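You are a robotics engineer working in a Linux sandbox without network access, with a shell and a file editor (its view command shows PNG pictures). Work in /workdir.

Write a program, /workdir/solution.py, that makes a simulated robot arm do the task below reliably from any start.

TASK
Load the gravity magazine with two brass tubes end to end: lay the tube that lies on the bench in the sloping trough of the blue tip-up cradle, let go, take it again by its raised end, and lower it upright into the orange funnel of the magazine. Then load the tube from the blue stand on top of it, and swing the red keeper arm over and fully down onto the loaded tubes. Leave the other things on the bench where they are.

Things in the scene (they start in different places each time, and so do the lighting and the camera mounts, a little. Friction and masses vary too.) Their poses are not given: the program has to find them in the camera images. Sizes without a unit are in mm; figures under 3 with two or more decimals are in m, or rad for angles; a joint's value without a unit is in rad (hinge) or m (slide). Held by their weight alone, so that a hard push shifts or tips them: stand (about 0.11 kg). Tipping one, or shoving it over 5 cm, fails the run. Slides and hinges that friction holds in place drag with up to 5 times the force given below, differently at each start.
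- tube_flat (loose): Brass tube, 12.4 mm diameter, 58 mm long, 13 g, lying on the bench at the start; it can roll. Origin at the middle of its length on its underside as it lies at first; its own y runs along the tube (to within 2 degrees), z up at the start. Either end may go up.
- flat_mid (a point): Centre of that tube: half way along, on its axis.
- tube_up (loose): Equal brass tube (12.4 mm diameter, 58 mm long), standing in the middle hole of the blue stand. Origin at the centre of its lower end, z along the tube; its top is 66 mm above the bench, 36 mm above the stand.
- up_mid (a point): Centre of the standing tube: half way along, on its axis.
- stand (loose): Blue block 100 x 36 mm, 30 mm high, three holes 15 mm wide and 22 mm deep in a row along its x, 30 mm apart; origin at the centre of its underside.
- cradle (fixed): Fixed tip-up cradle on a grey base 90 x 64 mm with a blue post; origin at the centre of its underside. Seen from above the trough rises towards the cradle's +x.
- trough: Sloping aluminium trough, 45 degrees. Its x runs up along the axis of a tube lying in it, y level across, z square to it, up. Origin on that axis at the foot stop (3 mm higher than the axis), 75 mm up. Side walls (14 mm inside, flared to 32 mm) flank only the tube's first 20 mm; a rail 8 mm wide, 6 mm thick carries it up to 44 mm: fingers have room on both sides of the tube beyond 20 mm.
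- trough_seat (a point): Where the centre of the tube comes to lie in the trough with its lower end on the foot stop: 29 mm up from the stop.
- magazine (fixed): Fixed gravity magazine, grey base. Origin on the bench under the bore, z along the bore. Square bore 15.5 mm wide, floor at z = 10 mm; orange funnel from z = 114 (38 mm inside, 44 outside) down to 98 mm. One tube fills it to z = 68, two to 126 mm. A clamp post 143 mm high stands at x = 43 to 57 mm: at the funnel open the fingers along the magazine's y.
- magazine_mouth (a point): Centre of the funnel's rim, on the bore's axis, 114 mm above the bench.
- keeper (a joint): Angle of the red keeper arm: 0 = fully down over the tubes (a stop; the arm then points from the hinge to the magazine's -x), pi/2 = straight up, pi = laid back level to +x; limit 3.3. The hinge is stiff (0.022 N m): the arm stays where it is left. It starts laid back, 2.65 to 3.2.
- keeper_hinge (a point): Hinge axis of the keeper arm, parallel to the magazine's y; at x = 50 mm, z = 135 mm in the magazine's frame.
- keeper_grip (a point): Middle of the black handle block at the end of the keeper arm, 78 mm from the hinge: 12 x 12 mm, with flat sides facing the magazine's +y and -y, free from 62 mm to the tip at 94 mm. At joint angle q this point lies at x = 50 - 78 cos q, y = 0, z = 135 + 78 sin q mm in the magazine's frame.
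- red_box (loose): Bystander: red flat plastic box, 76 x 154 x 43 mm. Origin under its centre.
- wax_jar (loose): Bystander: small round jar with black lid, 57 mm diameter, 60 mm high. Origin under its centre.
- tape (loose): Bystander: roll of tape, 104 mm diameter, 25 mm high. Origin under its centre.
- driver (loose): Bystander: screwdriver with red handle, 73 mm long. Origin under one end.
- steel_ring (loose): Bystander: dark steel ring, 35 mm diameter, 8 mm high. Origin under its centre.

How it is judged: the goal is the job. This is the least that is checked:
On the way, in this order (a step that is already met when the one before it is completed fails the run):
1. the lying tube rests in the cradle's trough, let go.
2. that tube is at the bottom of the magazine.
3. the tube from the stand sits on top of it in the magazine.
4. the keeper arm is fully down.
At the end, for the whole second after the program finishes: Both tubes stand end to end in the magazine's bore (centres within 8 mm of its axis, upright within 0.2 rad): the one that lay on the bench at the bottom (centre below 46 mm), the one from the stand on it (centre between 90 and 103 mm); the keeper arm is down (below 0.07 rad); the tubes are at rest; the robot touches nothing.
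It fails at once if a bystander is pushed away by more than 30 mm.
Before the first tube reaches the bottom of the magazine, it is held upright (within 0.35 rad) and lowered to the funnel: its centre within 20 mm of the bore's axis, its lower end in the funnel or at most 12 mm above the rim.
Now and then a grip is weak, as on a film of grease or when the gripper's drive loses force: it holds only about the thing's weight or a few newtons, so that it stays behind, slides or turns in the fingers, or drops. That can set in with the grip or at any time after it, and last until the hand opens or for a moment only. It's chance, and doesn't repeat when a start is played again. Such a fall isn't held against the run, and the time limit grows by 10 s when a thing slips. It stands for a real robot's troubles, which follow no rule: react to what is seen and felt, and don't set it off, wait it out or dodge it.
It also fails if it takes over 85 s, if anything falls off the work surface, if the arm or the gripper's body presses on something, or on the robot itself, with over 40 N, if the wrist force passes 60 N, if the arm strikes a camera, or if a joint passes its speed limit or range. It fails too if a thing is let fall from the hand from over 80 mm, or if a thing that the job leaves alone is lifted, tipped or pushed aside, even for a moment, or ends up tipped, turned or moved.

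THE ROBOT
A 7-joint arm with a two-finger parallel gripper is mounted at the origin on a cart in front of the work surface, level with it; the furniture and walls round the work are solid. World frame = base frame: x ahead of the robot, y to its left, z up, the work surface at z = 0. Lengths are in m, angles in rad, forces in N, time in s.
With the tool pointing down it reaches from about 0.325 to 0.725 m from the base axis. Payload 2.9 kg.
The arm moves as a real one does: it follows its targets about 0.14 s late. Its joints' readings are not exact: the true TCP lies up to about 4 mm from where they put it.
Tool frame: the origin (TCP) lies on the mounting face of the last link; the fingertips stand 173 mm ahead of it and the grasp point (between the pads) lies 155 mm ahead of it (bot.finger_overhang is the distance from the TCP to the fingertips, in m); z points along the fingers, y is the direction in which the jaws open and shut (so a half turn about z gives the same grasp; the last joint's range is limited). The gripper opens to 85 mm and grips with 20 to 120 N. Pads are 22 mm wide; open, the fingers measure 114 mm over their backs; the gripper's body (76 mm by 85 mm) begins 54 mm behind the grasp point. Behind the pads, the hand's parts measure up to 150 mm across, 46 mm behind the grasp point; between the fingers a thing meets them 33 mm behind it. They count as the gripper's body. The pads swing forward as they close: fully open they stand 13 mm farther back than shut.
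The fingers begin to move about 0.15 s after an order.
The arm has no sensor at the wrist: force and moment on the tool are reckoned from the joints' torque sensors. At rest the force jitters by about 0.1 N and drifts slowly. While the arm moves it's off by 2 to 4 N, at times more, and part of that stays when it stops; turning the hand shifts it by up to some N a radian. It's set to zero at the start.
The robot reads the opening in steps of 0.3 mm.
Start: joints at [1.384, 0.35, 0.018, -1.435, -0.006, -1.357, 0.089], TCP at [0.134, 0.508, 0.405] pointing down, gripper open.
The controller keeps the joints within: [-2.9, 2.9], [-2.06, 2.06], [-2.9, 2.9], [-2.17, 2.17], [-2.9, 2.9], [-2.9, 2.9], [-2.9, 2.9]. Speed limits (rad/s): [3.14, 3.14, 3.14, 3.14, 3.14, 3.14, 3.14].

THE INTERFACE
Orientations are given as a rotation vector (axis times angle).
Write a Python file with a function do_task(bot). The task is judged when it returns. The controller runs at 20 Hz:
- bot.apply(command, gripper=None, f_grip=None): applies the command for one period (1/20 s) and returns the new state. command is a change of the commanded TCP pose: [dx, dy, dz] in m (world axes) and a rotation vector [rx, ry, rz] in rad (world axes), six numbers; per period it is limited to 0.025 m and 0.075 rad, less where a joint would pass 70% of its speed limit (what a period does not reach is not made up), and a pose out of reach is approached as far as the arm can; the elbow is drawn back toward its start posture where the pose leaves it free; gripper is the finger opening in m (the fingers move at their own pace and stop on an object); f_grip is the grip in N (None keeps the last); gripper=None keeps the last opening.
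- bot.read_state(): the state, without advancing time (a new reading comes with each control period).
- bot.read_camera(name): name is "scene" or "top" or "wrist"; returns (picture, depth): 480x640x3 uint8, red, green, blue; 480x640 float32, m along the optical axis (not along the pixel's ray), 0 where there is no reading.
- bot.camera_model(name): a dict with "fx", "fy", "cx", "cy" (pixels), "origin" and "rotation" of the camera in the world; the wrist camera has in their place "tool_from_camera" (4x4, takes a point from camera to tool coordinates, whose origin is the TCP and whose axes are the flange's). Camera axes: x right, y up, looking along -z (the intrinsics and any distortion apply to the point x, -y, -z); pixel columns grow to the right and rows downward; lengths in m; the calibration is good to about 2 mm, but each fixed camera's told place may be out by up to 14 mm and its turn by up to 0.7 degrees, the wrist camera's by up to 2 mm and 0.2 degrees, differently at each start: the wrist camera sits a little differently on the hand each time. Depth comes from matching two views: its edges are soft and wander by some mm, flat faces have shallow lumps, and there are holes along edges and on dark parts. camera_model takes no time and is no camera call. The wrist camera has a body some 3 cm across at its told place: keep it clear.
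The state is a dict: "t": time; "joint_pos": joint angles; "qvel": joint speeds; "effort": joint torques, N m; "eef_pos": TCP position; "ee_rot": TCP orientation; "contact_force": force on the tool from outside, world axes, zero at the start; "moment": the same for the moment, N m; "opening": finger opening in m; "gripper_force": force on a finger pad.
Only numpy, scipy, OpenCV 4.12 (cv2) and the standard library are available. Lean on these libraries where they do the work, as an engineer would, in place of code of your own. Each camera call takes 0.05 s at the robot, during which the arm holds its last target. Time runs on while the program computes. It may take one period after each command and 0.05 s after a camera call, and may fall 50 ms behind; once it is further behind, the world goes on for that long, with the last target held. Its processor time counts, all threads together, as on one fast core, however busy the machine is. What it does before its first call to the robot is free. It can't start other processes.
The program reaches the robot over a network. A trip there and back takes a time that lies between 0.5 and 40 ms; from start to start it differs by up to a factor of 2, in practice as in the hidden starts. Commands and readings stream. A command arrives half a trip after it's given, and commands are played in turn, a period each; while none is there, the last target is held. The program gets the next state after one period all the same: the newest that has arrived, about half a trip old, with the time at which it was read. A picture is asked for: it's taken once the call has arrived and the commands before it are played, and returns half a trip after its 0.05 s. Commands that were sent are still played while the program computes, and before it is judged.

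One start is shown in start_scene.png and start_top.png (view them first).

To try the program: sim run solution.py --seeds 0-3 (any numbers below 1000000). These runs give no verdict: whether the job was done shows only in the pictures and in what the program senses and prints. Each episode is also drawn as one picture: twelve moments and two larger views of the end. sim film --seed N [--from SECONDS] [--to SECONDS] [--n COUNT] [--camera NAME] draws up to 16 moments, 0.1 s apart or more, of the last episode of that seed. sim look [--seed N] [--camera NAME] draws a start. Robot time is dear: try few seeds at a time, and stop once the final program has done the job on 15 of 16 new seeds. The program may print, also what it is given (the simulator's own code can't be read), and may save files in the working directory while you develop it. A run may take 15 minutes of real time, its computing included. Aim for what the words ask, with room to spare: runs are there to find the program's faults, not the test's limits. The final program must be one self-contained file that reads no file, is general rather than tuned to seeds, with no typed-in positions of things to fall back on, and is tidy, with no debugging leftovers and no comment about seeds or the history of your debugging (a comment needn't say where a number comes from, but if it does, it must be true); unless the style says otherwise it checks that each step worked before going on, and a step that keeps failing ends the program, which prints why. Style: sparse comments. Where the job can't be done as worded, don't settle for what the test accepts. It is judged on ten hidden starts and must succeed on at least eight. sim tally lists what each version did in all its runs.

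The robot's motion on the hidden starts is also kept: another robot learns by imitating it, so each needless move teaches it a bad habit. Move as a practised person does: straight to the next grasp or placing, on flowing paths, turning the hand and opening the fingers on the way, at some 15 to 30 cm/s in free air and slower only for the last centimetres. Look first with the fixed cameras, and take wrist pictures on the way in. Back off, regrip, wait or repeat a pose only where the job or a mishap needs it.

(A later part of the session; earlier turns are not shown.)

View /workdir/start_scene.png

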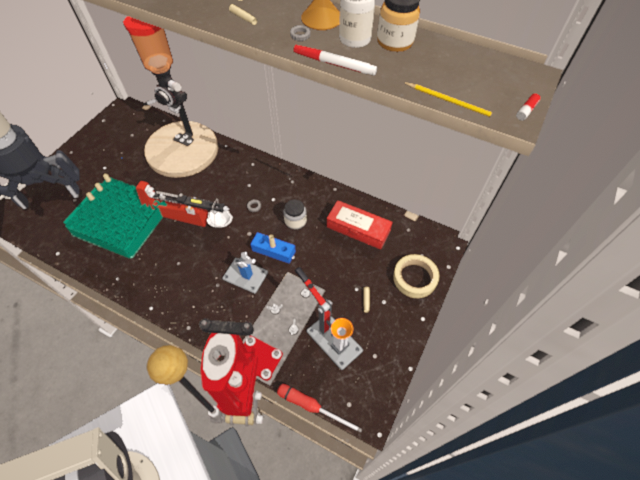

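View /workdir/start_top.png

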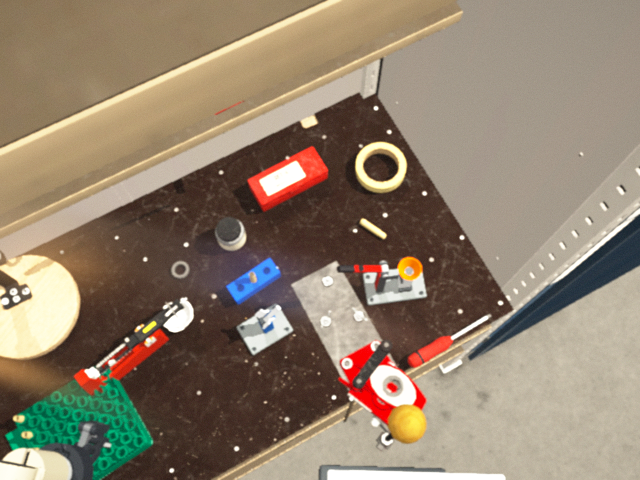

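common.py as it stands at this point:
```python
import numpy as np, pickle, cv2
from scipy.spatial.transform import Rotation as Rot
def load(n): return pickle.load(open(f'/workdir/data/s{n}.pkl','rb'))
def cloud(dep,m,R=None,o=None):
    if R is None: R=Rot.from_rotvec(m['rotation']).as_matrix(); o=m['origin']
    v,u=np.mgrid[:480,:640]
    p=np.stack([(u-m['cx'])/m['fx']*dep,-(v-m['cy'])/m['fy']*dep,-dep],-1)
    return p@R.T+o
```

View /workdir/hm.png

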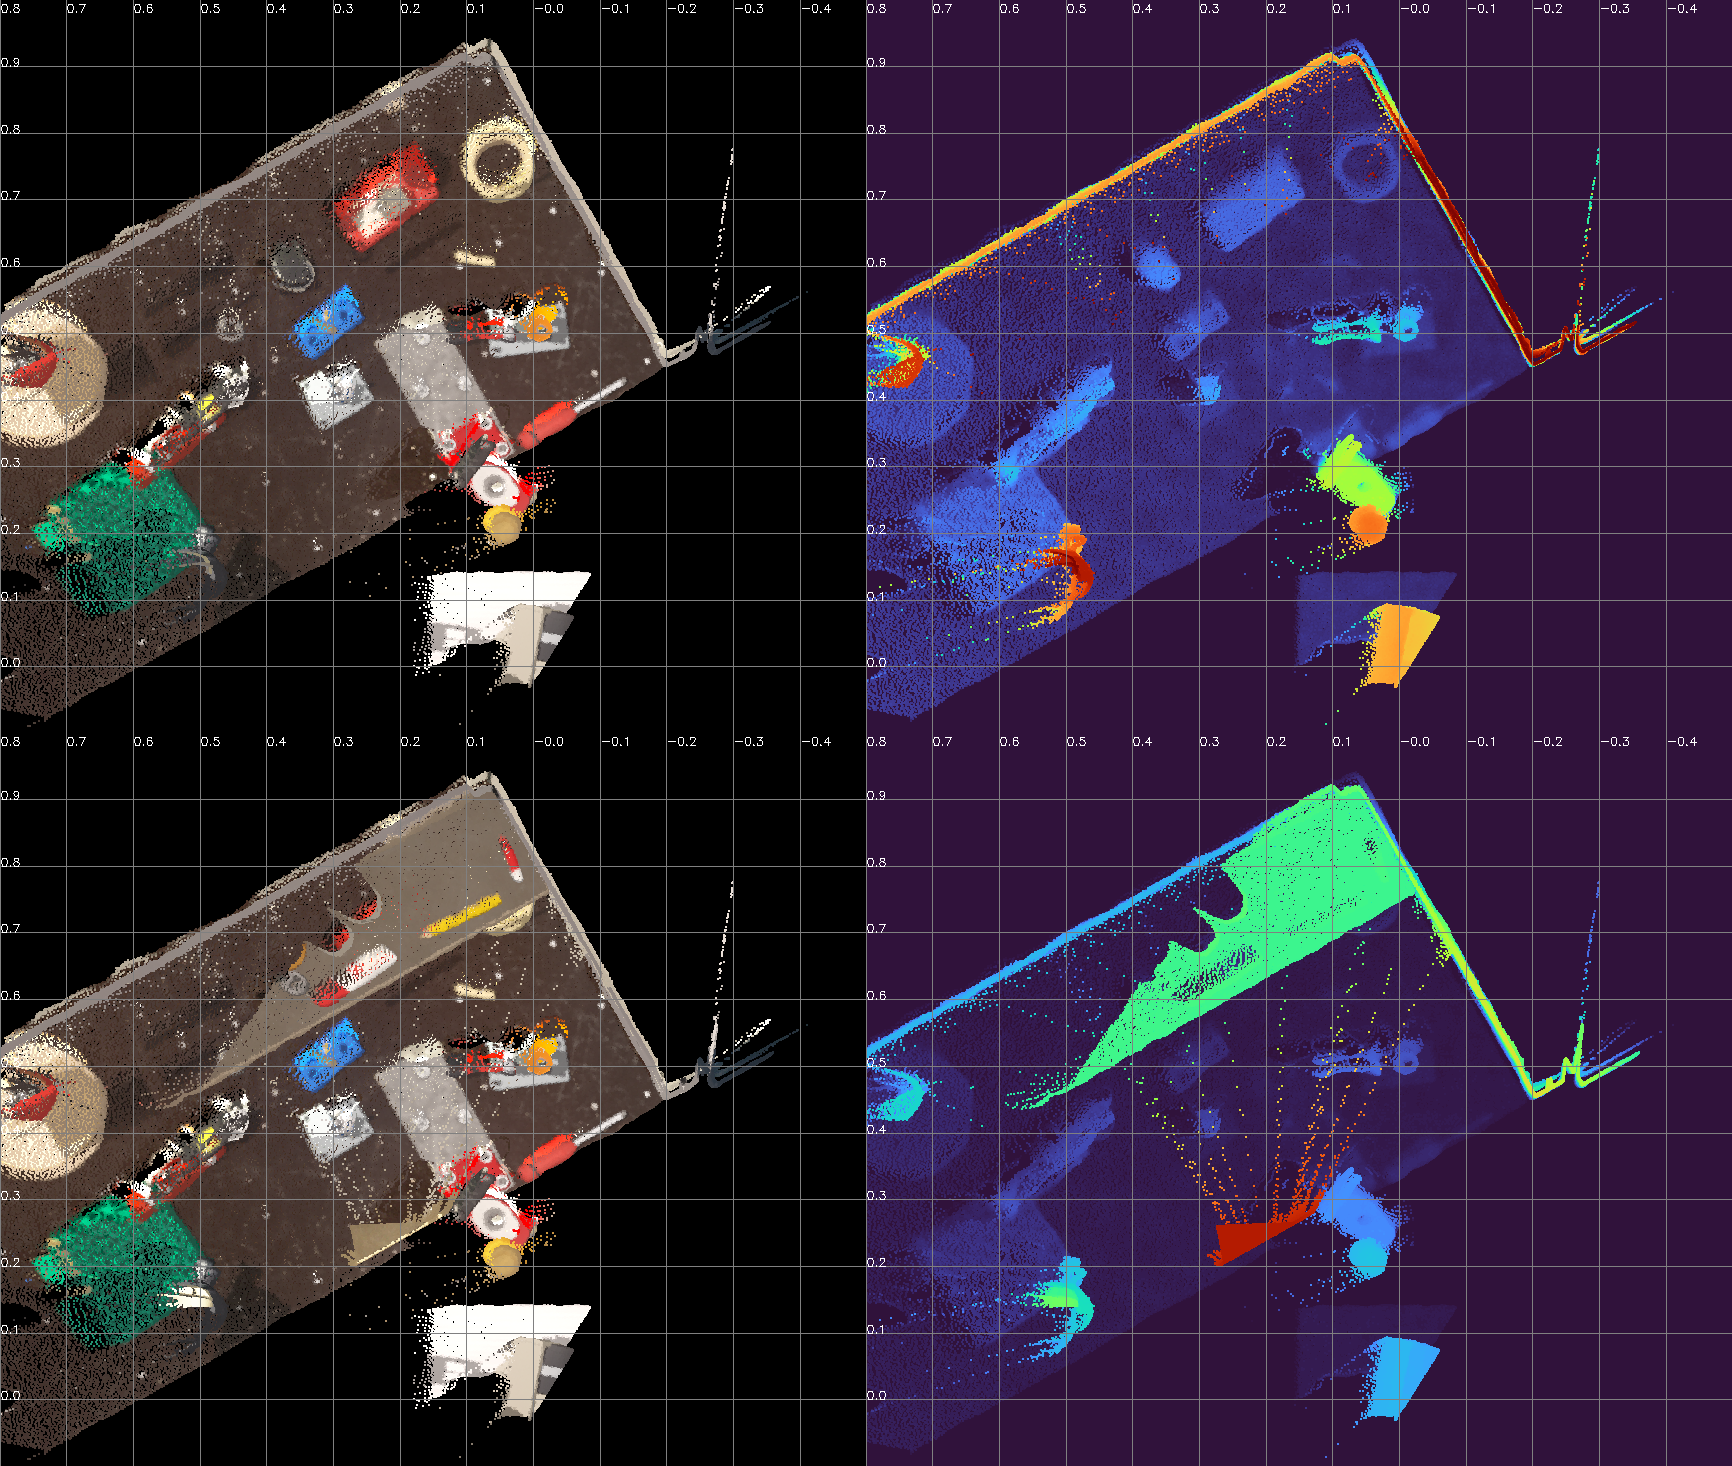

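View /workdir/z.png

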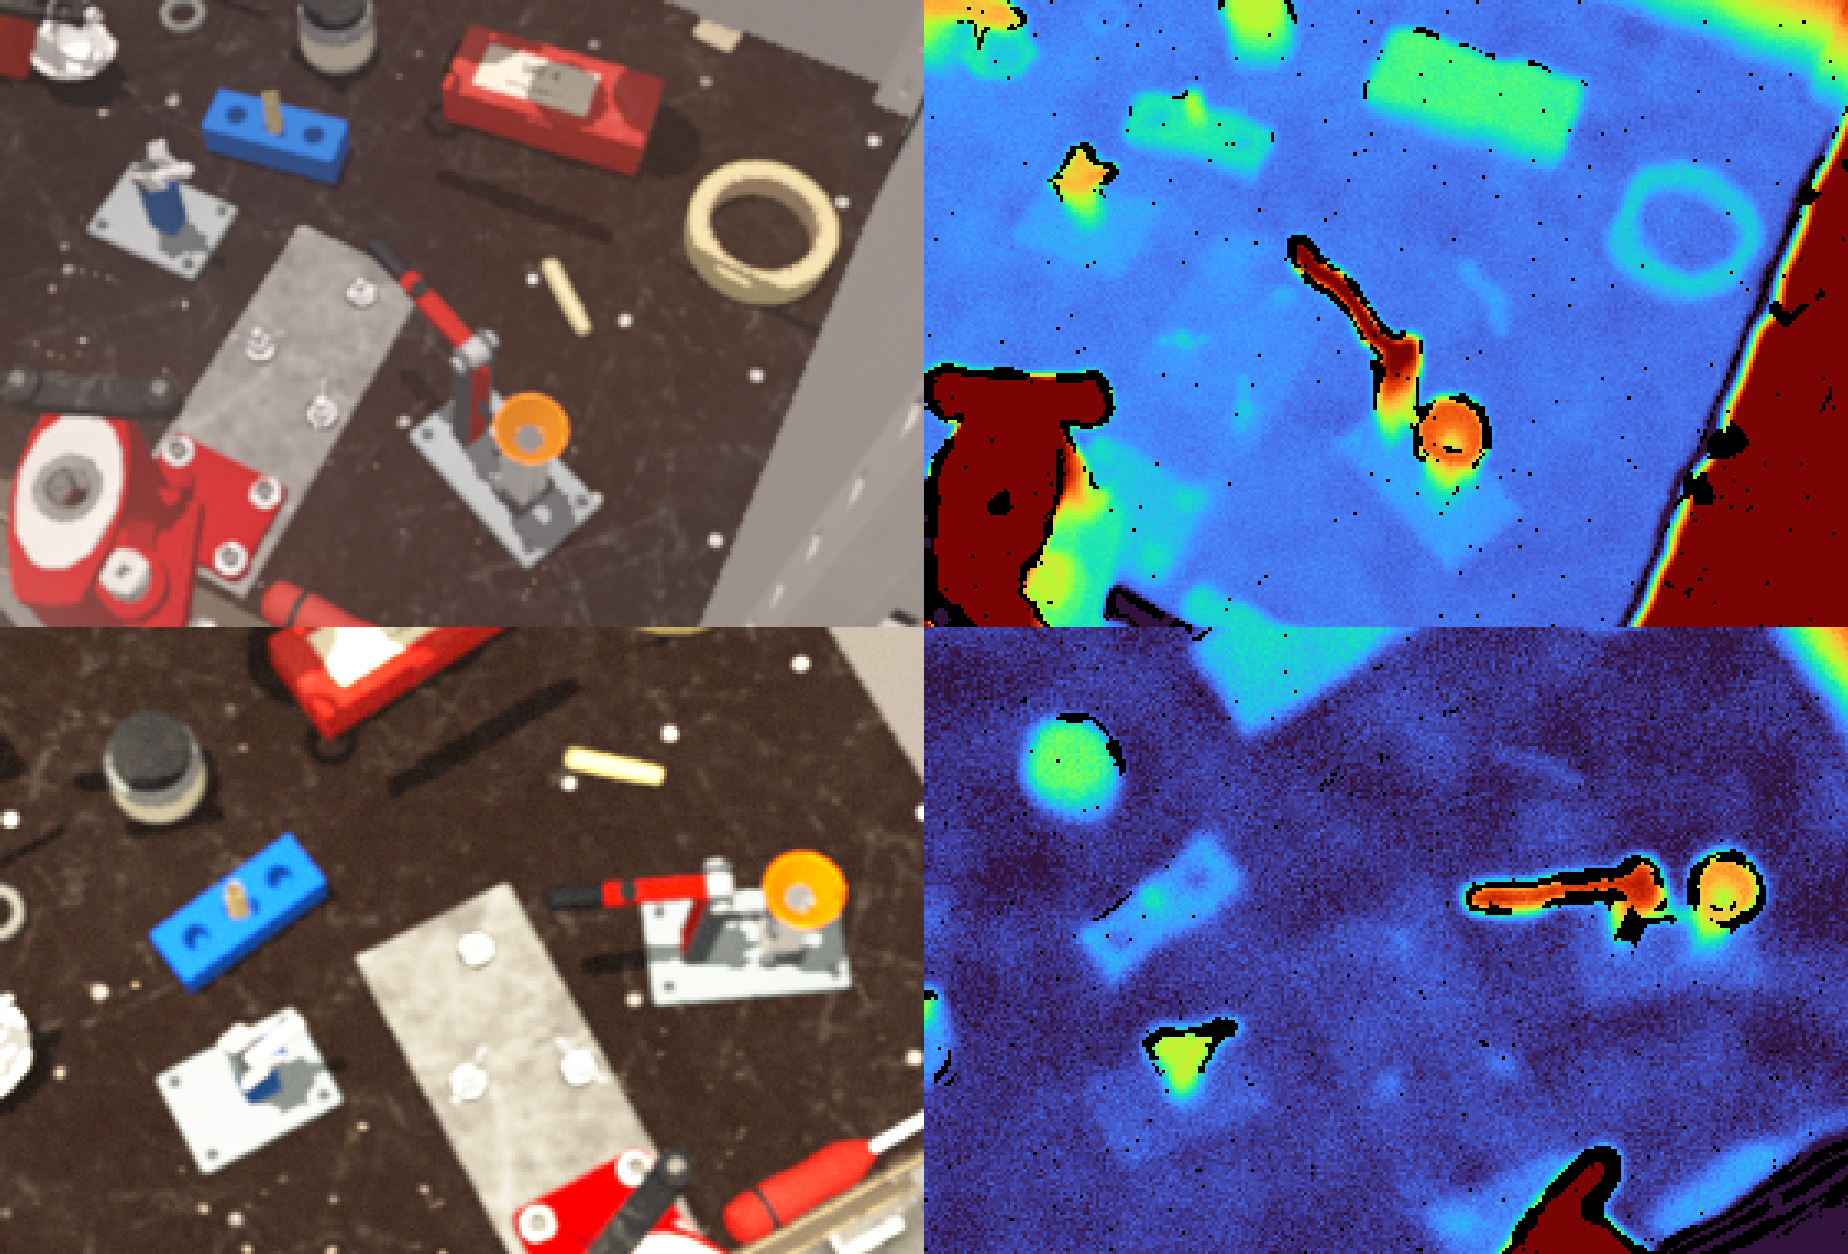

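```bash
cd /workdir; cat > ex1.py <<'E'
import numpy as np, pickle
from scipy.spatial.transform import Rotation as Rot
def hand(yaw,tilt=0):
    return Rot.from_euler('z',yaw,degrees=True)*Rot.from_euler('y',tilt,degrees=True)*Rot.from_euler('x',np.pi)
def do_task(bot):
    s=bot.read_state(); cur=[s['eef_pos'].copy(),Rot.from_rotvec(s['ee_rot'])]
    log=[];pics=[]
    def step(p,R,g=None):
        s=bot.apply(np.r_[p-cur[0],(R*cur[1].inv()).as_rotvec()],g); cur[:]=p,R
        log.append((p,R.as_rotvec(),s))
    def snap(tag,c='wrist'):
        a=bot.read_state(); im=bot.read_camera(c); b=bot.read_state()
        pics.append((tag,c,im,bot.camera_model(c),a,b,len(log)))
    def go(g,R,op=None,shots=()):
        p=np.array(g)-R.apply([0,0,.155]); p0,R0=cur; dr=(R*R0.inv()).as_rotvec()
        n=int(max(np.linalg.norm(p-p0)/.15,np.linalg.norm(dr)/.7,.6)*20)
        for i in range(1,n+1):
            u=i/n; u=u*u*(3-2*u)
            step(p0+(p-p0)*u,Rot.from_rotvec(dr*u)*R0,op)
            if any(i==int(f*n) for f in shots): snap('mov')
        for i in range(10): step(p,R)
        snap('still'); print(g,np.round(log[-1][2]['joint_pos'],2),np.round(log[-1][2]['eef_pos']-p,4),log[-1][2]['contact_force'].round(1),round(log[-1][2]['t'],1))
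    go([.38,.30,.20],hand(-63),.04)
    snap('s','scene');snap('t','top')
    go([.40,.29,.16],hand(-63,-30),shots=(.5,))
    go([.42,.25,.17],hand(-63,30),shots=(.5,))
    snap('s','scene');snap('t','top')
    go([.48,.28,.13],hand(-20),shots=(.5,.8))
    snap('s','scene');snap('t','top')
    go([.49,.12,.22],hand(-90),shots=(.5,.8))
    go([.50,-.0,.20],hand(-90),.0124,shots=(.5,.8))
    snap('s','scene');snap('t','top')
    go([.50,.05,.21],hand(0),0.0)
    go([.50,.02,.21],hand(90),.085)
    pickle.dump((log,pics),open('/workdir/data/ex1.pkl','wb'))
E
sim run ex1.py --seeds 0; ls pics
```

```text
seed 0: ran (20.47 s, 0.05 s of it while the program computed)
  peaks (forces smoothed over 0.04 s; joint_speed as a share of its limit): {'wrist_N': 2.28, 'joint_speed': 0.36}
  printed:
    [0.38, 0.3, 0.2] [ 0.98  0.36 -0.29 -1.58  0.11 -1.22  1.77] [0.0017 0.0008 0.0001] [  1.  -15.5  -0.5] 3.9
    [0.4, 0.29, 0.16] [ 1.18  0.56 -0.3  -1.59 -0.33 -1.27  2.15] [ 0.0012 -0.0016  0.0011] [  0.3 -13.9   3.6] 5.3
    [0.42, 0.25, 0.17] [ 0.31  0.4   0.   -1.62  0.54 -1.27  1.2 ] [ 0.0007 -0.0006  0.0008] [  1.6 -14.2  -5.1] 7.4
    [0.48, 0.28, 0.13] [ 0.56  0.51  0.06 -1.53 -0.04 -1.11  0.98] [ 0.0008 -0.001   0.0005] [ 4.4 -9.7  0. ] 9.4
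    [0.49, 0.12, 0.22] [ 0.45  0.36 -0.17 -1.51  0.07 -1.28  1.84] [ 0.0016 -0.0003  0.0017] [ -0.8 -16.2  -1.8] 11.9
    [0.5, -0.0, 0.2] [ 0.2   0.36 -0.15 -1.56  0.06 -1.23  1.61] [ 0.0008 -0.0002 -0.0003] [ -1.8 -17.    0.6] 13.4
    [0.5, 0.05, 0.21] [ 0.11  0.31  0.1  -1.6  -0.04 -1.24  0.21] [-0.0004 -0.001   0.    ] [ 6.7 -6.6 -1.2] 16.3
    [0.5, 0.02, 0.21] [ 0.01  0.3   0.15 -1.61 -0.05 -1.23 -1.4 ] [ 0.0005 -0.0008  0.0006] [-1.5  0.4 -0.5] 19.1
seed 0 drawn, picture: /workdir/pics/film_25_0.png
1 run
film_25_0.png
```

View /workdir/pics/film_25_0.png

```bash
cd /workdir; python3 - <<'E'
from common import *
log,pics=pickle.load(open('data/ex1.pkl','rb'))
ims=[p[2][0][...,::-1] for p in pics if p[0]=='still']
ims.append(ims[0]*0)
cv2.imwrite('a.png',np.vstack([np.hstack(ims[i*3:i*3+3]) for i in range(3)]))
ims=[p[2][0][...,::-1] for p in pics if p[1]!='wrist']
cv2.imwrite('b.png',np.vstack([np.hstack(ims[0::2]),np.hstack(ims[1::2])]))
for p in pics:
    n=p[6];print(p[0],round(p[4]['t'],3),round(p[5]['t'],3),round(log[min(n,len(log)-1)][2]['t'],3))
print([round(l[2]['t'],3) for l in log[:12]])
E
```

View /workdir/a.png

View /workdir/b.png

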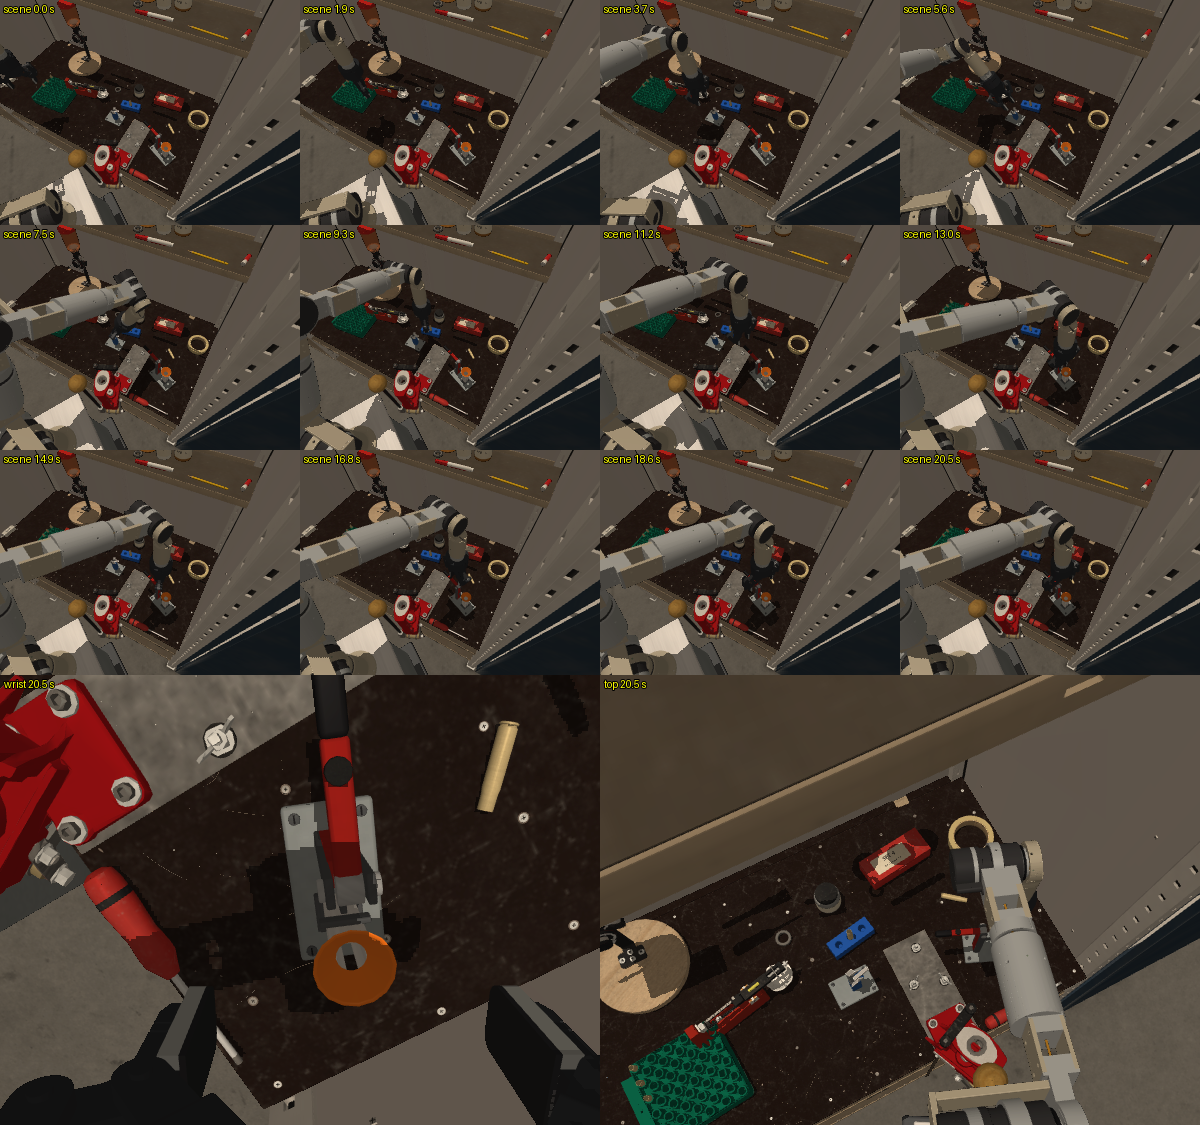

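```text
still 3.9 3.967 4.125
s 3.967 4.017 4.125
t 4.017 4.075 4.125
mov 4.425 4.483 4.533
still 5.333 5.392 5.442
mov 6.092 6.15 6.2
still 7.4 7.458 7.617
s 7.458 7.517 7.617
t 7.517 7.567 7.617
mov 8.167 8.233 8.283
mov 8.633 8.692 8.742
still 9.442 9.5 9.658
s 9.5 9.55 9.658
t 9.55 9.608 9.658
mov 10.458 10.525 10.575
mov 11.025 11.083 11.133
still 11.933 12.0 12.05
mov 12.4 12.458 12.508
mov 12.658 12.717 12.767
still 13.417 13.475 13.642
s 13.475 13.533 13.642
t 13.533 13.592 13.642
still 16.292 16.35 16.4
still 19.05 19.117 19.05
[0.05, 0.1, 0.15, 0.2, 0.25, 0.3, 0.35, 0.4, 0.45, 0.5, 0.55, 0.6]
```

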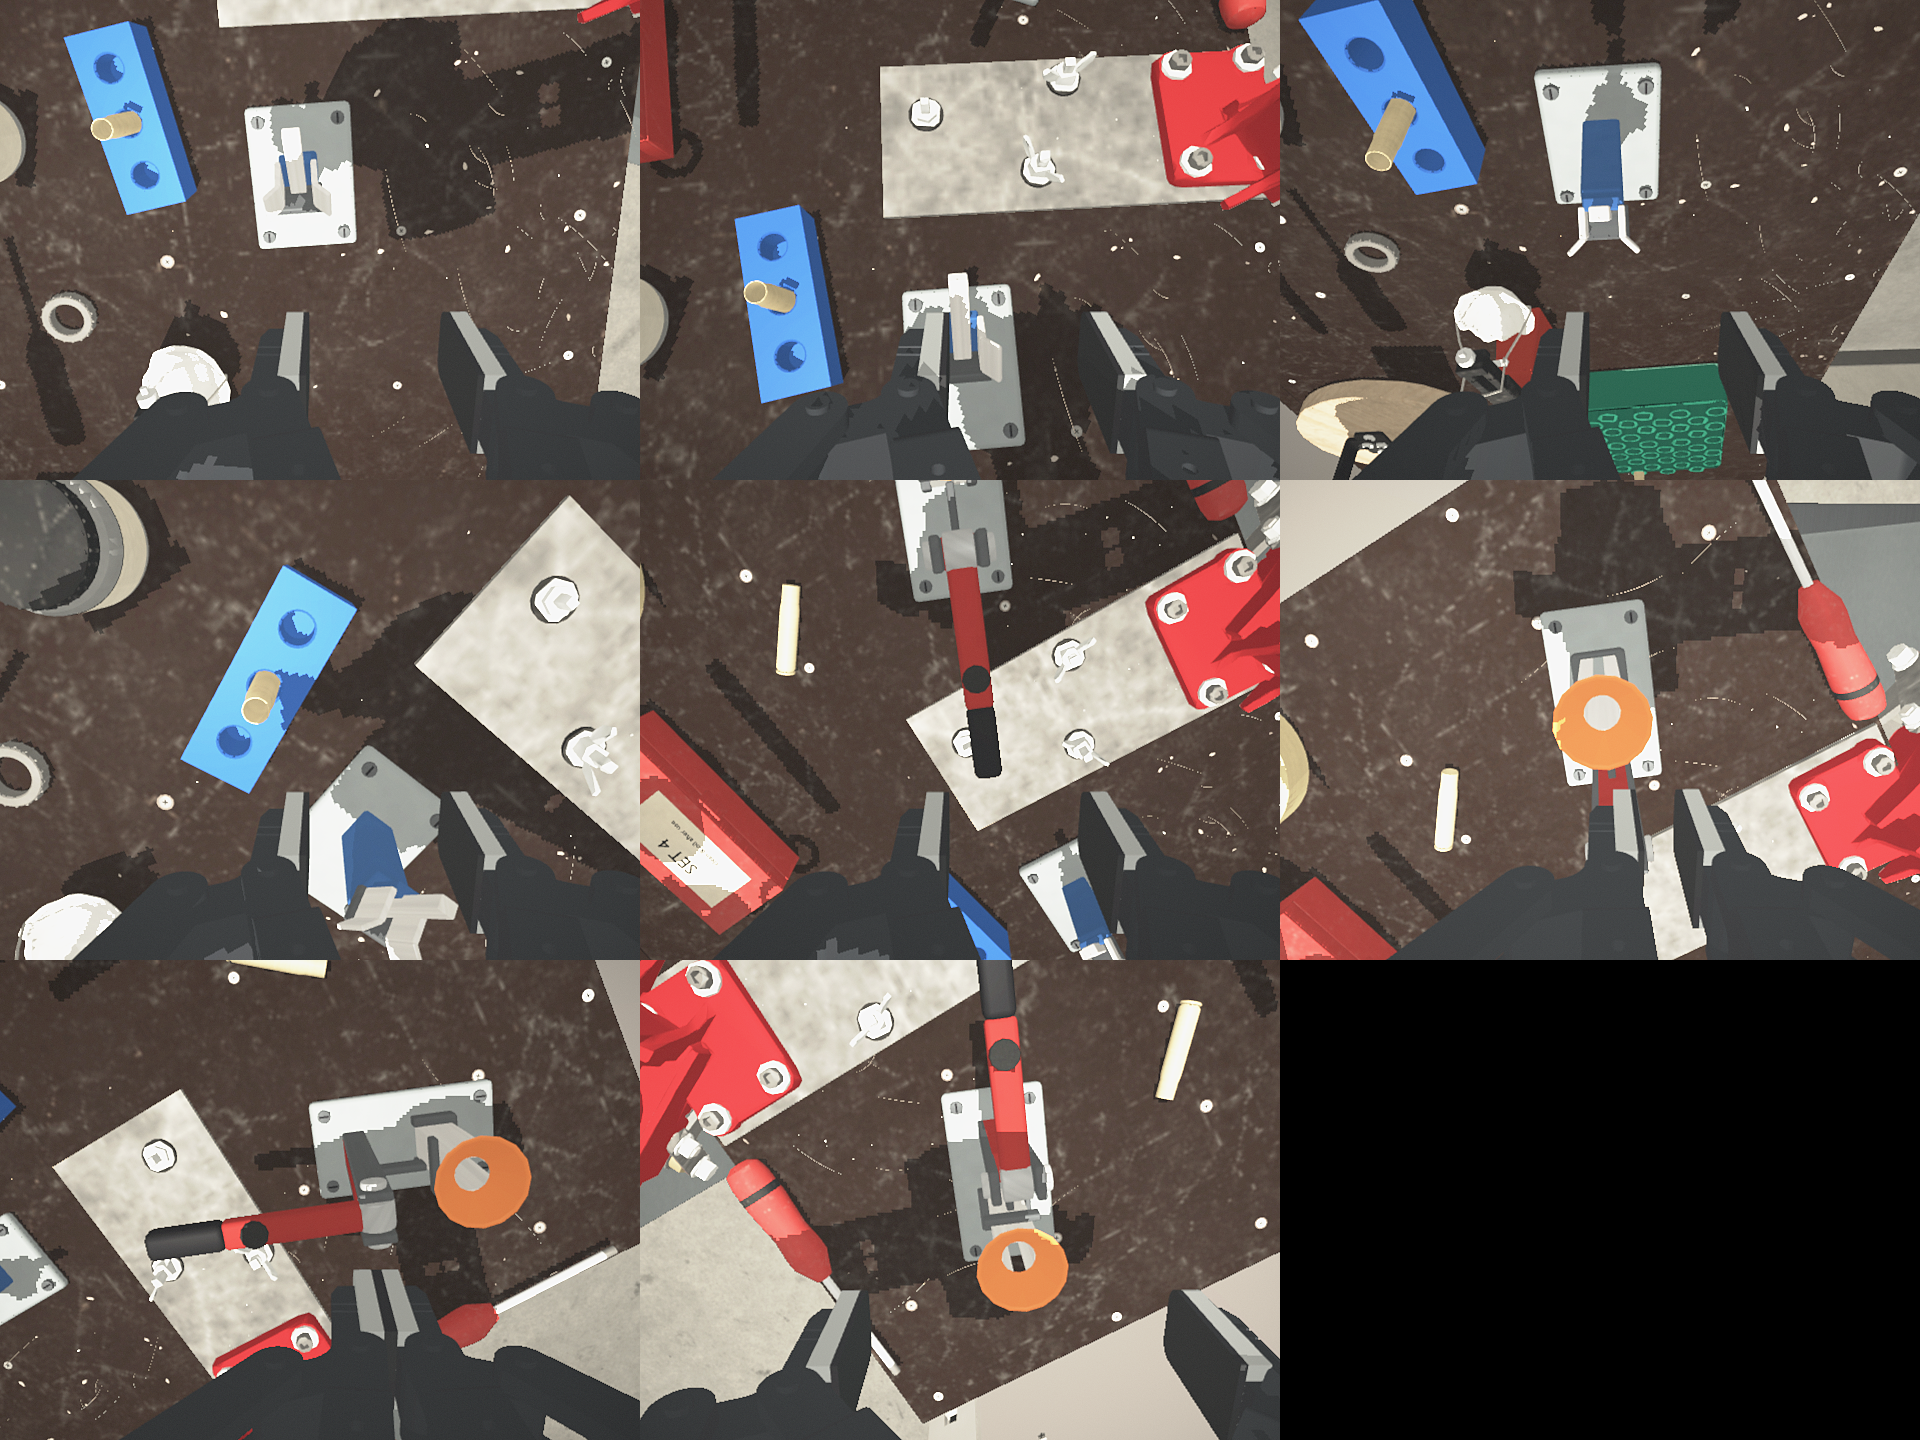

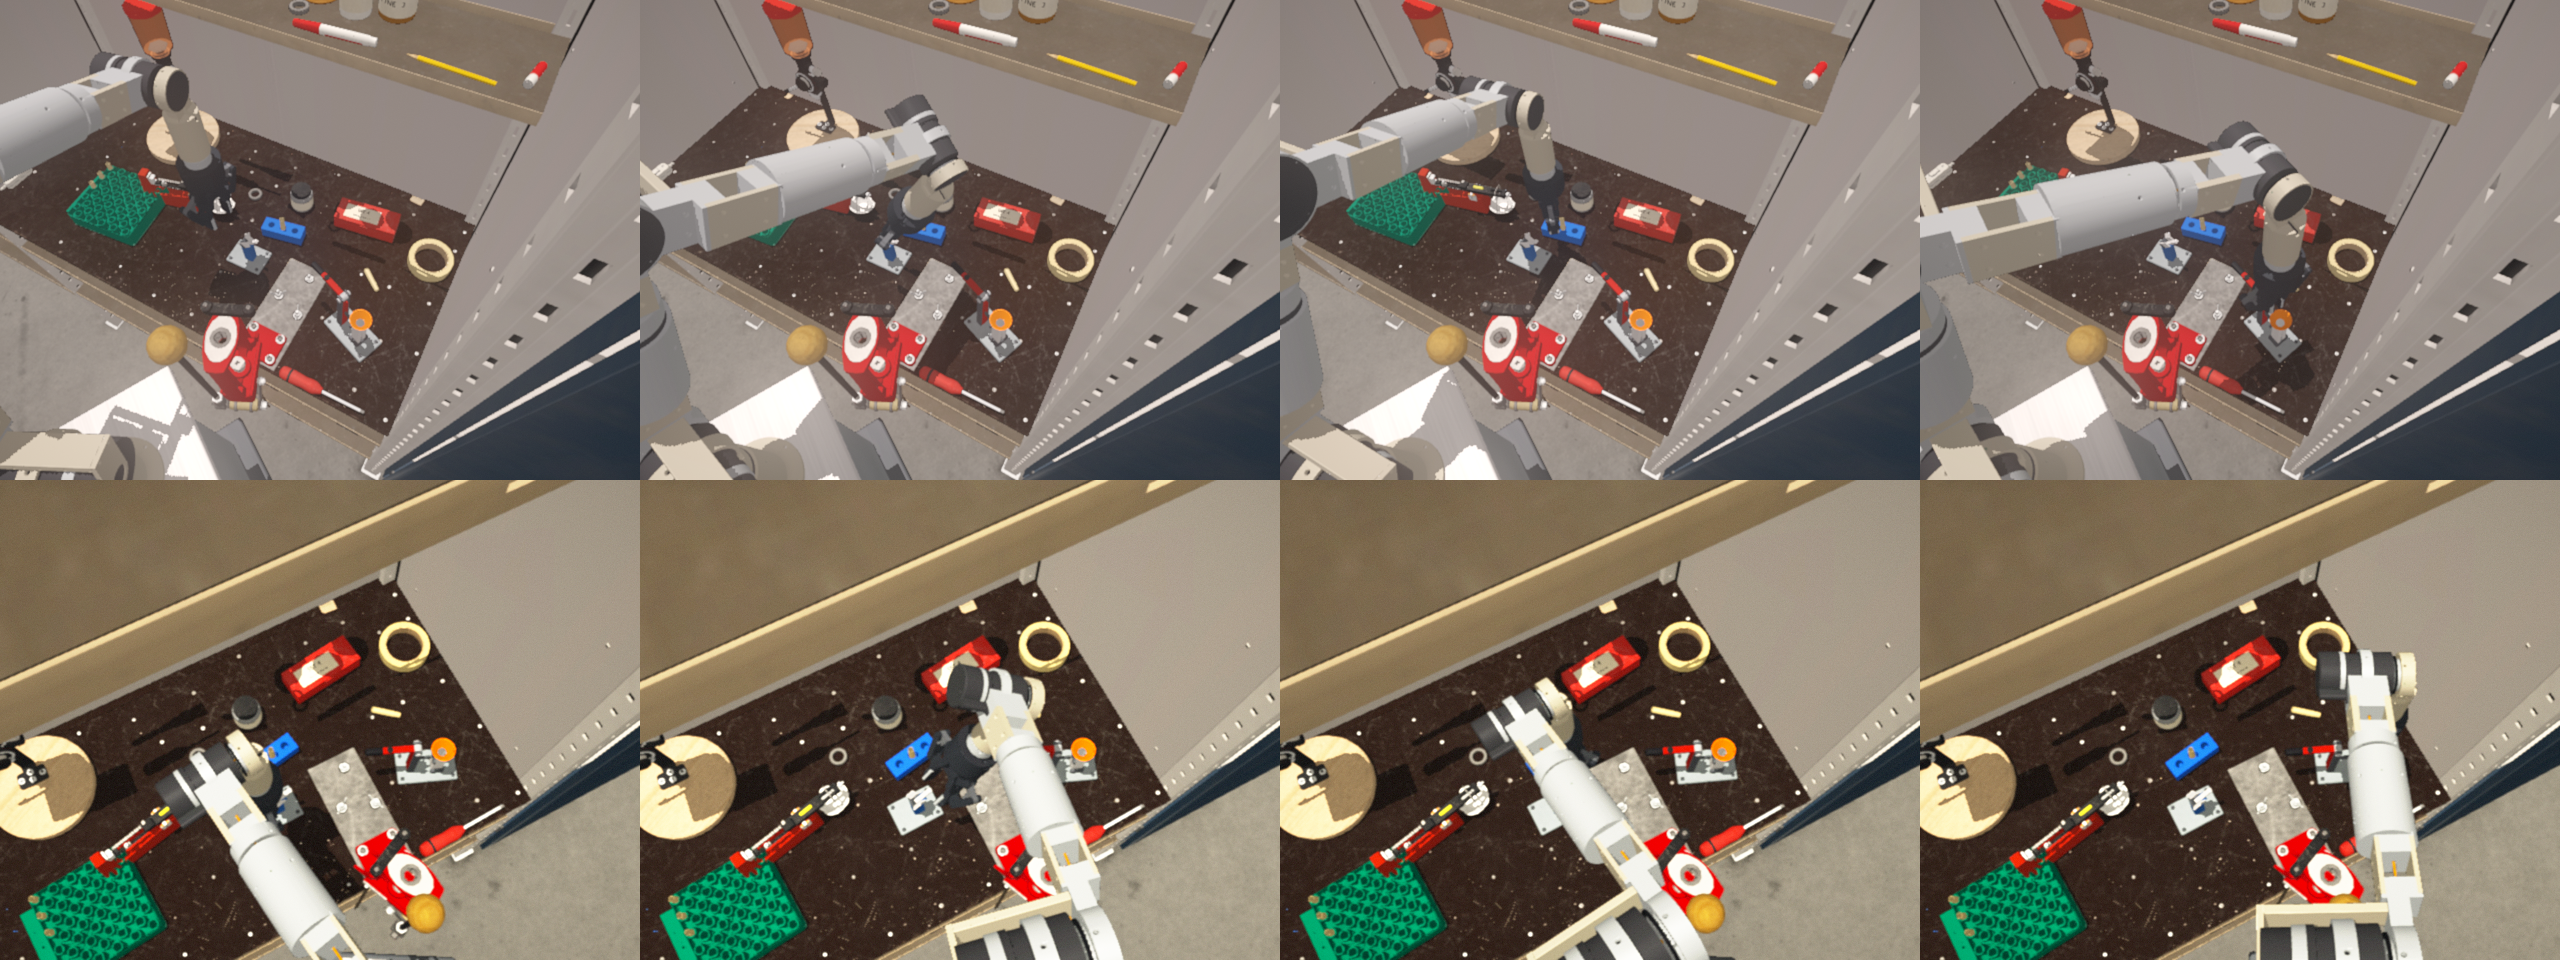

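```bash
cd /workdir; cat >> common.py <<'E'
np.set_printoptions(precision=4,suppress=True,linewidth=170)
def wpose(m,s):
    R=Rot.from_rotvec(s['ee_rot']).as_matrix();T=m['tool_from_camera']
    return R@T[:3,:3], R@T[:3,3]+s['eef_pos']
E
python3 - <<'E'
from common import *
from scipy.optimize import least_squares
log,pics=pickle.load(open('data/ex1.pkl','rb'))
Q=np.array([l[2]['joint_pos'] for l in log]);P=np.array([l[2]['eef_pos'] for l in log])
import itertools
def fk(x,sg,Q):
    R=Rot.identity(len(Q));p=np.zeros((len(Q),3));pts=[]
    L=[x[0],0,x[1],0,x[2],0,x[3]]
    for i in range(7):
        R=R*Rot.from_euler('zy'[i%2],sg[i]*Q[:,i]);p=p+R.apply([0,0,L[i]]);pts.append(p)
    return p,R,pts
best=[]
for s in itertools.product([1,-1],repeat=5):
    sg=(1,)+s+(1,)
    r=least_squares(lambda x:(fk(x,sg,Q[::5])[0]-P[::5]).ravel(),[.3,.4,.4,.15]);best.append((r.cost,sg,r.x))
best.sort(key=lambda b:b[0]);print(best[:2])
for p in pics:
    if p[1]=='top':
        W=cloud(p[2][1],p[3])[p[2][1]>0]; s=p[5]; t=s['eef_pos']
        k=(np.linalg.norm(W[:,:2]-t[:2],axis=1)<.12)&(W[:,2]>t[2]+.1)&(W[:,2]<.8)
        a=np.arctan2(t[1],t[0]);D=Rot.from_euler('z',-a).apply(W[k]-t)
        print(t,np.percentile(D,[1,50,99],axis=0))
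for i in range(12):
    d=load(i);W=cloud(d['scene'][0][1],d['scene'][1]).reshape(-1,3)
    n=np.array([.87,.49,0]);e=W@n;t=W@[-.49,.87,0]
    k=(W[:,2]>.45)&(W[:,2]<.65)&(t>-.25)&(t<.05)&(e>.55)&(e<.7)
    print(i,np.percentile(e[k],[1,5]),np.percentile(W[k,2],[1,5,50]))
out=[]
for p in pics:
  if p[0]=='still':
    dep=p[2][1];W=cloud(dep,p[3],*wpose(p[3],p[5]))
    z=cv2.applyColorMap(np.clip((W[...,2]+.01)/.17*255,0,255).astype(np.uint8),cv2.COLORMAP_TURBO);z[dep==0]=0
    out.append(z); print(dep[dep>0].min(), np.median(W[...,2][(dep>0)&(abs(W[...,2])<.01)]))
out.append(z*0)
cv2.imwrite('a.png',np.vstack([np.hstack(out[i*3:i*3+3]) for i in range(3)]))
import matplotlib
E
python3 - <<'E'
import sys;sys.path.insert(0,'/workdir')
from common import *
log,pics=pickle.load(open('/workdir/data/ex1.pkl','rb'))
for l in log[130:200:2]: print(round(l[2]['t'],2),l[0],l[2]['eef_pos']-l[0],l[2]['contact_force'].round(1),round(l[2]['opening'],4))
E
```

View /workdir/a.png

```text
[(np.float64(0.06645540466535108), (1, 1, 1, -1, 1, -1, 1), array([0.369 , 0.2504, 0.446 , 0.0959])), (np.float64(0.070477848838458), (1, 1, 1, -1, -1, 1, 1), array([0.3484, 0.117 , 0.4478, 0.0687]))]
[0.3811 0.3    0.3554] [[-0.1124 -0.0176  0.1066]
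 [-0.0131  0.0451  0.1678]
 [ 0.0387  0.103   0.2146]]
[0.4561 0.181  0.3049] [[-0.1168 -0.0877  0.1217]
 [-0.0134 -0.0183  0.187 ]
 [ 0.0652  0.0259  0.2499]]
[0.4809 0.2791 0.2855] [[-0.1142 -0.0171  0.1074]
 [-0.0168  0.0425  0.1658]
 [ 0.0356  0.1012  0.2365]]
[ 0.501  -0.0003  0.354 ] [[-0.1094 -0.0106  0.1078]
 [-0.0146  0.0504  0.1659]
 [ 0.0409  0.1077  0.2098]]
0 [0.6495 0.6506] [0.4764 0.4901 0.5081]
1 [0.6573 0.6588] [0.4611 0.4765 0.4949]
2 [0.6566 0.6581] [0.4622 0.4747 0.4927]
3 [0.6573 0.6594] [0.4595 0.4719 0.4896]
4 [0.6499 0.6523] [0.4635 0.4818 0.5002]
5 [0.6581 0.6602] [0.465  0.4765 0.494 ]
6 [0.6601 0.6616] [0.4657 0.4856 0.5045]
7 [0.6542 0.6553] [0.463  0.4762 0.4943]
8 [0.6647 0.6662] [0.4624 0.4757 0.4943]
9 [0.6495 0.6512] [0.4681 0.4849 0.503 ]
10 [0.6628 0.6644] [0.469  0.4855 0.5043]
11 [0.647  0.6488] [0.4623 0.4734 0.49  ]
0.07781636 0.002911961613094538
0.07737612 0.0028226859659644665
0.07782344 0.002427591492490541
0.07787177 0.0035384272172531706
0.07776061 0.0038536364729340744
0.077456914 0.00292156589162193
0.07782903 0.0035568712698827443
0.077449225 0.0030056878875515114
6.9 [0.4552 0.1809 0.3042] [-0.0016 -0.0011  0.0009] [  0.7 -12.5  -4.7] 0.04
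7.0 [0.4552 0.1809 0.3042] [ 0.0005 -0.0049  0.0012] [  0.5 -13.   -5.8] 0.04
7.1 [0.4552 0.1809 0.3042] [ 0.0008 -0.0037  0.0011] [  0.6 -13.2  -5.3] 0.04
7.2 [0.4552 0.1809 0.3042] [ 0.0007 -0.0023  0.0009] [  1.2 -13.2  -5. ] 0.04
7.3 [0.4552 0.1809 0.3042] [ 0.0007 -0.0013  0.0008] [  1.6 -13.9  -5.2] 0.04
7.4 [0.4552 0.1809 0.3042] [ 0.0007 -0.0006  0.0008] [  1.6 -14.2  -5.1] 0.04
7.67 [0.4556 0.1827 0.3039] [ 0.0005 -0.0017  0.001 ] [  2.2 -14.2  -5.5] 0.04
7.77 [0.4569 0.1877 0.3029] [-0.0006 -0.0061  0.0017] [  2.3 -13.1  -5. ] 0.04
7.87 [0.4588 0.1953 0.3014] [-0.0019 -0.0115  0.0022] [  2.4 -13.4  -3.6] 0.04
7.97 [0.4612 0.2049 0.2996] [-0.0028 -0.0145  0.0027] [  1.8 -14.   -3.2] 0.04
8.07 [0.4639 0.2158 0.2975] [-0.0034 -0.0169  0.0032] [  2.4 -13.4  -2.6] 0.04
8.17 [0.4668 0.2275 0.2952] [-0.0037 -0.0184  0.0034] [  2.5 -13.3  -2.5] 0.04
8.33 [0.4698 0.2393 0.2929] [-0.005  -0.0115  0.0028] [  3.  -14.9  -0.5] 0.04
8.43 [0.4727 0.2507 0.2907] [-0.0061 -0.0129  0.0032] [  2.7 -13.3  -1.2] 0.04
8.53 [0.4753 0.2611 0.2887] [-0.0052 -0.0142  0.0029] [  4.4 -11.4  -1.7] 0.04
8.63 [0.4774 0.2697 0.287 ] [-0.0044 -0.0133  0.0025] [  3.8 -12.3  -1.7] 0.04
8.79 [0.479  0.2761 0.2858] [-0.005  -0.0046  0.0013] [  4.4 -10.5  -0.9] 0.04
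8.89 [0.4799 0.2795 0.2851] [-0.0041 -0.0033  0.001 ] [  4.6 -10.2  -0.6] 0.04
8.99 [0.48  0.28  0.285] [-0.0029  0.0007  0.0003] [  4.6 -11.2   0.1] 0.04
9.09 [0.48  0.28  0.285] [-0.0023  0.0028  0.0002] [  3.5 -10.8  -0.4] 0.04
9.19 [0.48  0.28  0.285] [-0.0007  0.001   0.0003] [  4.3 -10.6  -0.1] 0.04
9.29 [0.48  0.28  0.285] [ 0.0002 -0.0002  0.0004] [  4.6 -10.    0. ] 0.04
9.39 [0.48  0.28  0.285] [ 0.0007 -0.0008  0.0005] [ 4.6 -9.5 -0.1] 0.04
9.66 [0.48   0.2796 0.2852] [ 0.0008 -0.0004  0.0003] [  4.6 -10.1  -0.3] 0.04
9.76 [0.4802 0.2765 0.287 ] [ 0.0007  0.0025 -0.0014] [  4.6 -10.1  -0.3] 0.04
9.86 [0.4806 0.2706 0.2903] [ 0.0006  0.0071 -0.0044] [ 4.6 -9.4  0.2] 0.04
9.96 [0.4811 0.2624 0.2949] [ 0.0009  0.011  -0.0083] [  4.9 -11.1  -0.3] 0.04
10.06 [0.4817 0.2523 0.3006] [ 0.001   0.0148 -0.0093] [ 5.2 -9.4 -0.8] 0.04
10.16 [0.4825 0.2406 0.3072] [ 0.0011  0.0182 -0.0099] [ 5.9 -9.5 -0.7] 0.04
10.26 [0.4833 0.2277 0.3144] [ 0.0015  0.0206 -0.0102] [  4.9 -11.6  -1.3] 0.04
10.36 [0.4841 0.2141 0.3221] [ 0.0015  0.0219 -0.0108] [  4.4 -12.4  -0.2] 0.04
10.46 [0.485 0.2   0.33 ] [ 0.0016  0.0226 -0.0112] [  4.4 -11.1  -1.9] 0.04
10.62 [0.4859 0.1859 0.3379] [ 0.0028  0.0153 -0.0091] [  3.4 -12.9  -0.5] 0.04
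10.72 [0.4867 0.1723 0.3456] [ 0.0026  0.0169 -0.0115] [  2.7 -13.4   0.1] 0.04
10.82 [0.4875 0.1594 0.3528] [ 0.0016  0.0169 -0.0125] [  1.7 -14.1   0. ] 0.04
Traceback (most recent call last):
  File "<stdin>", line 36, in <module>
ModuleNotFoundError: No module named 'matplotlib'
```

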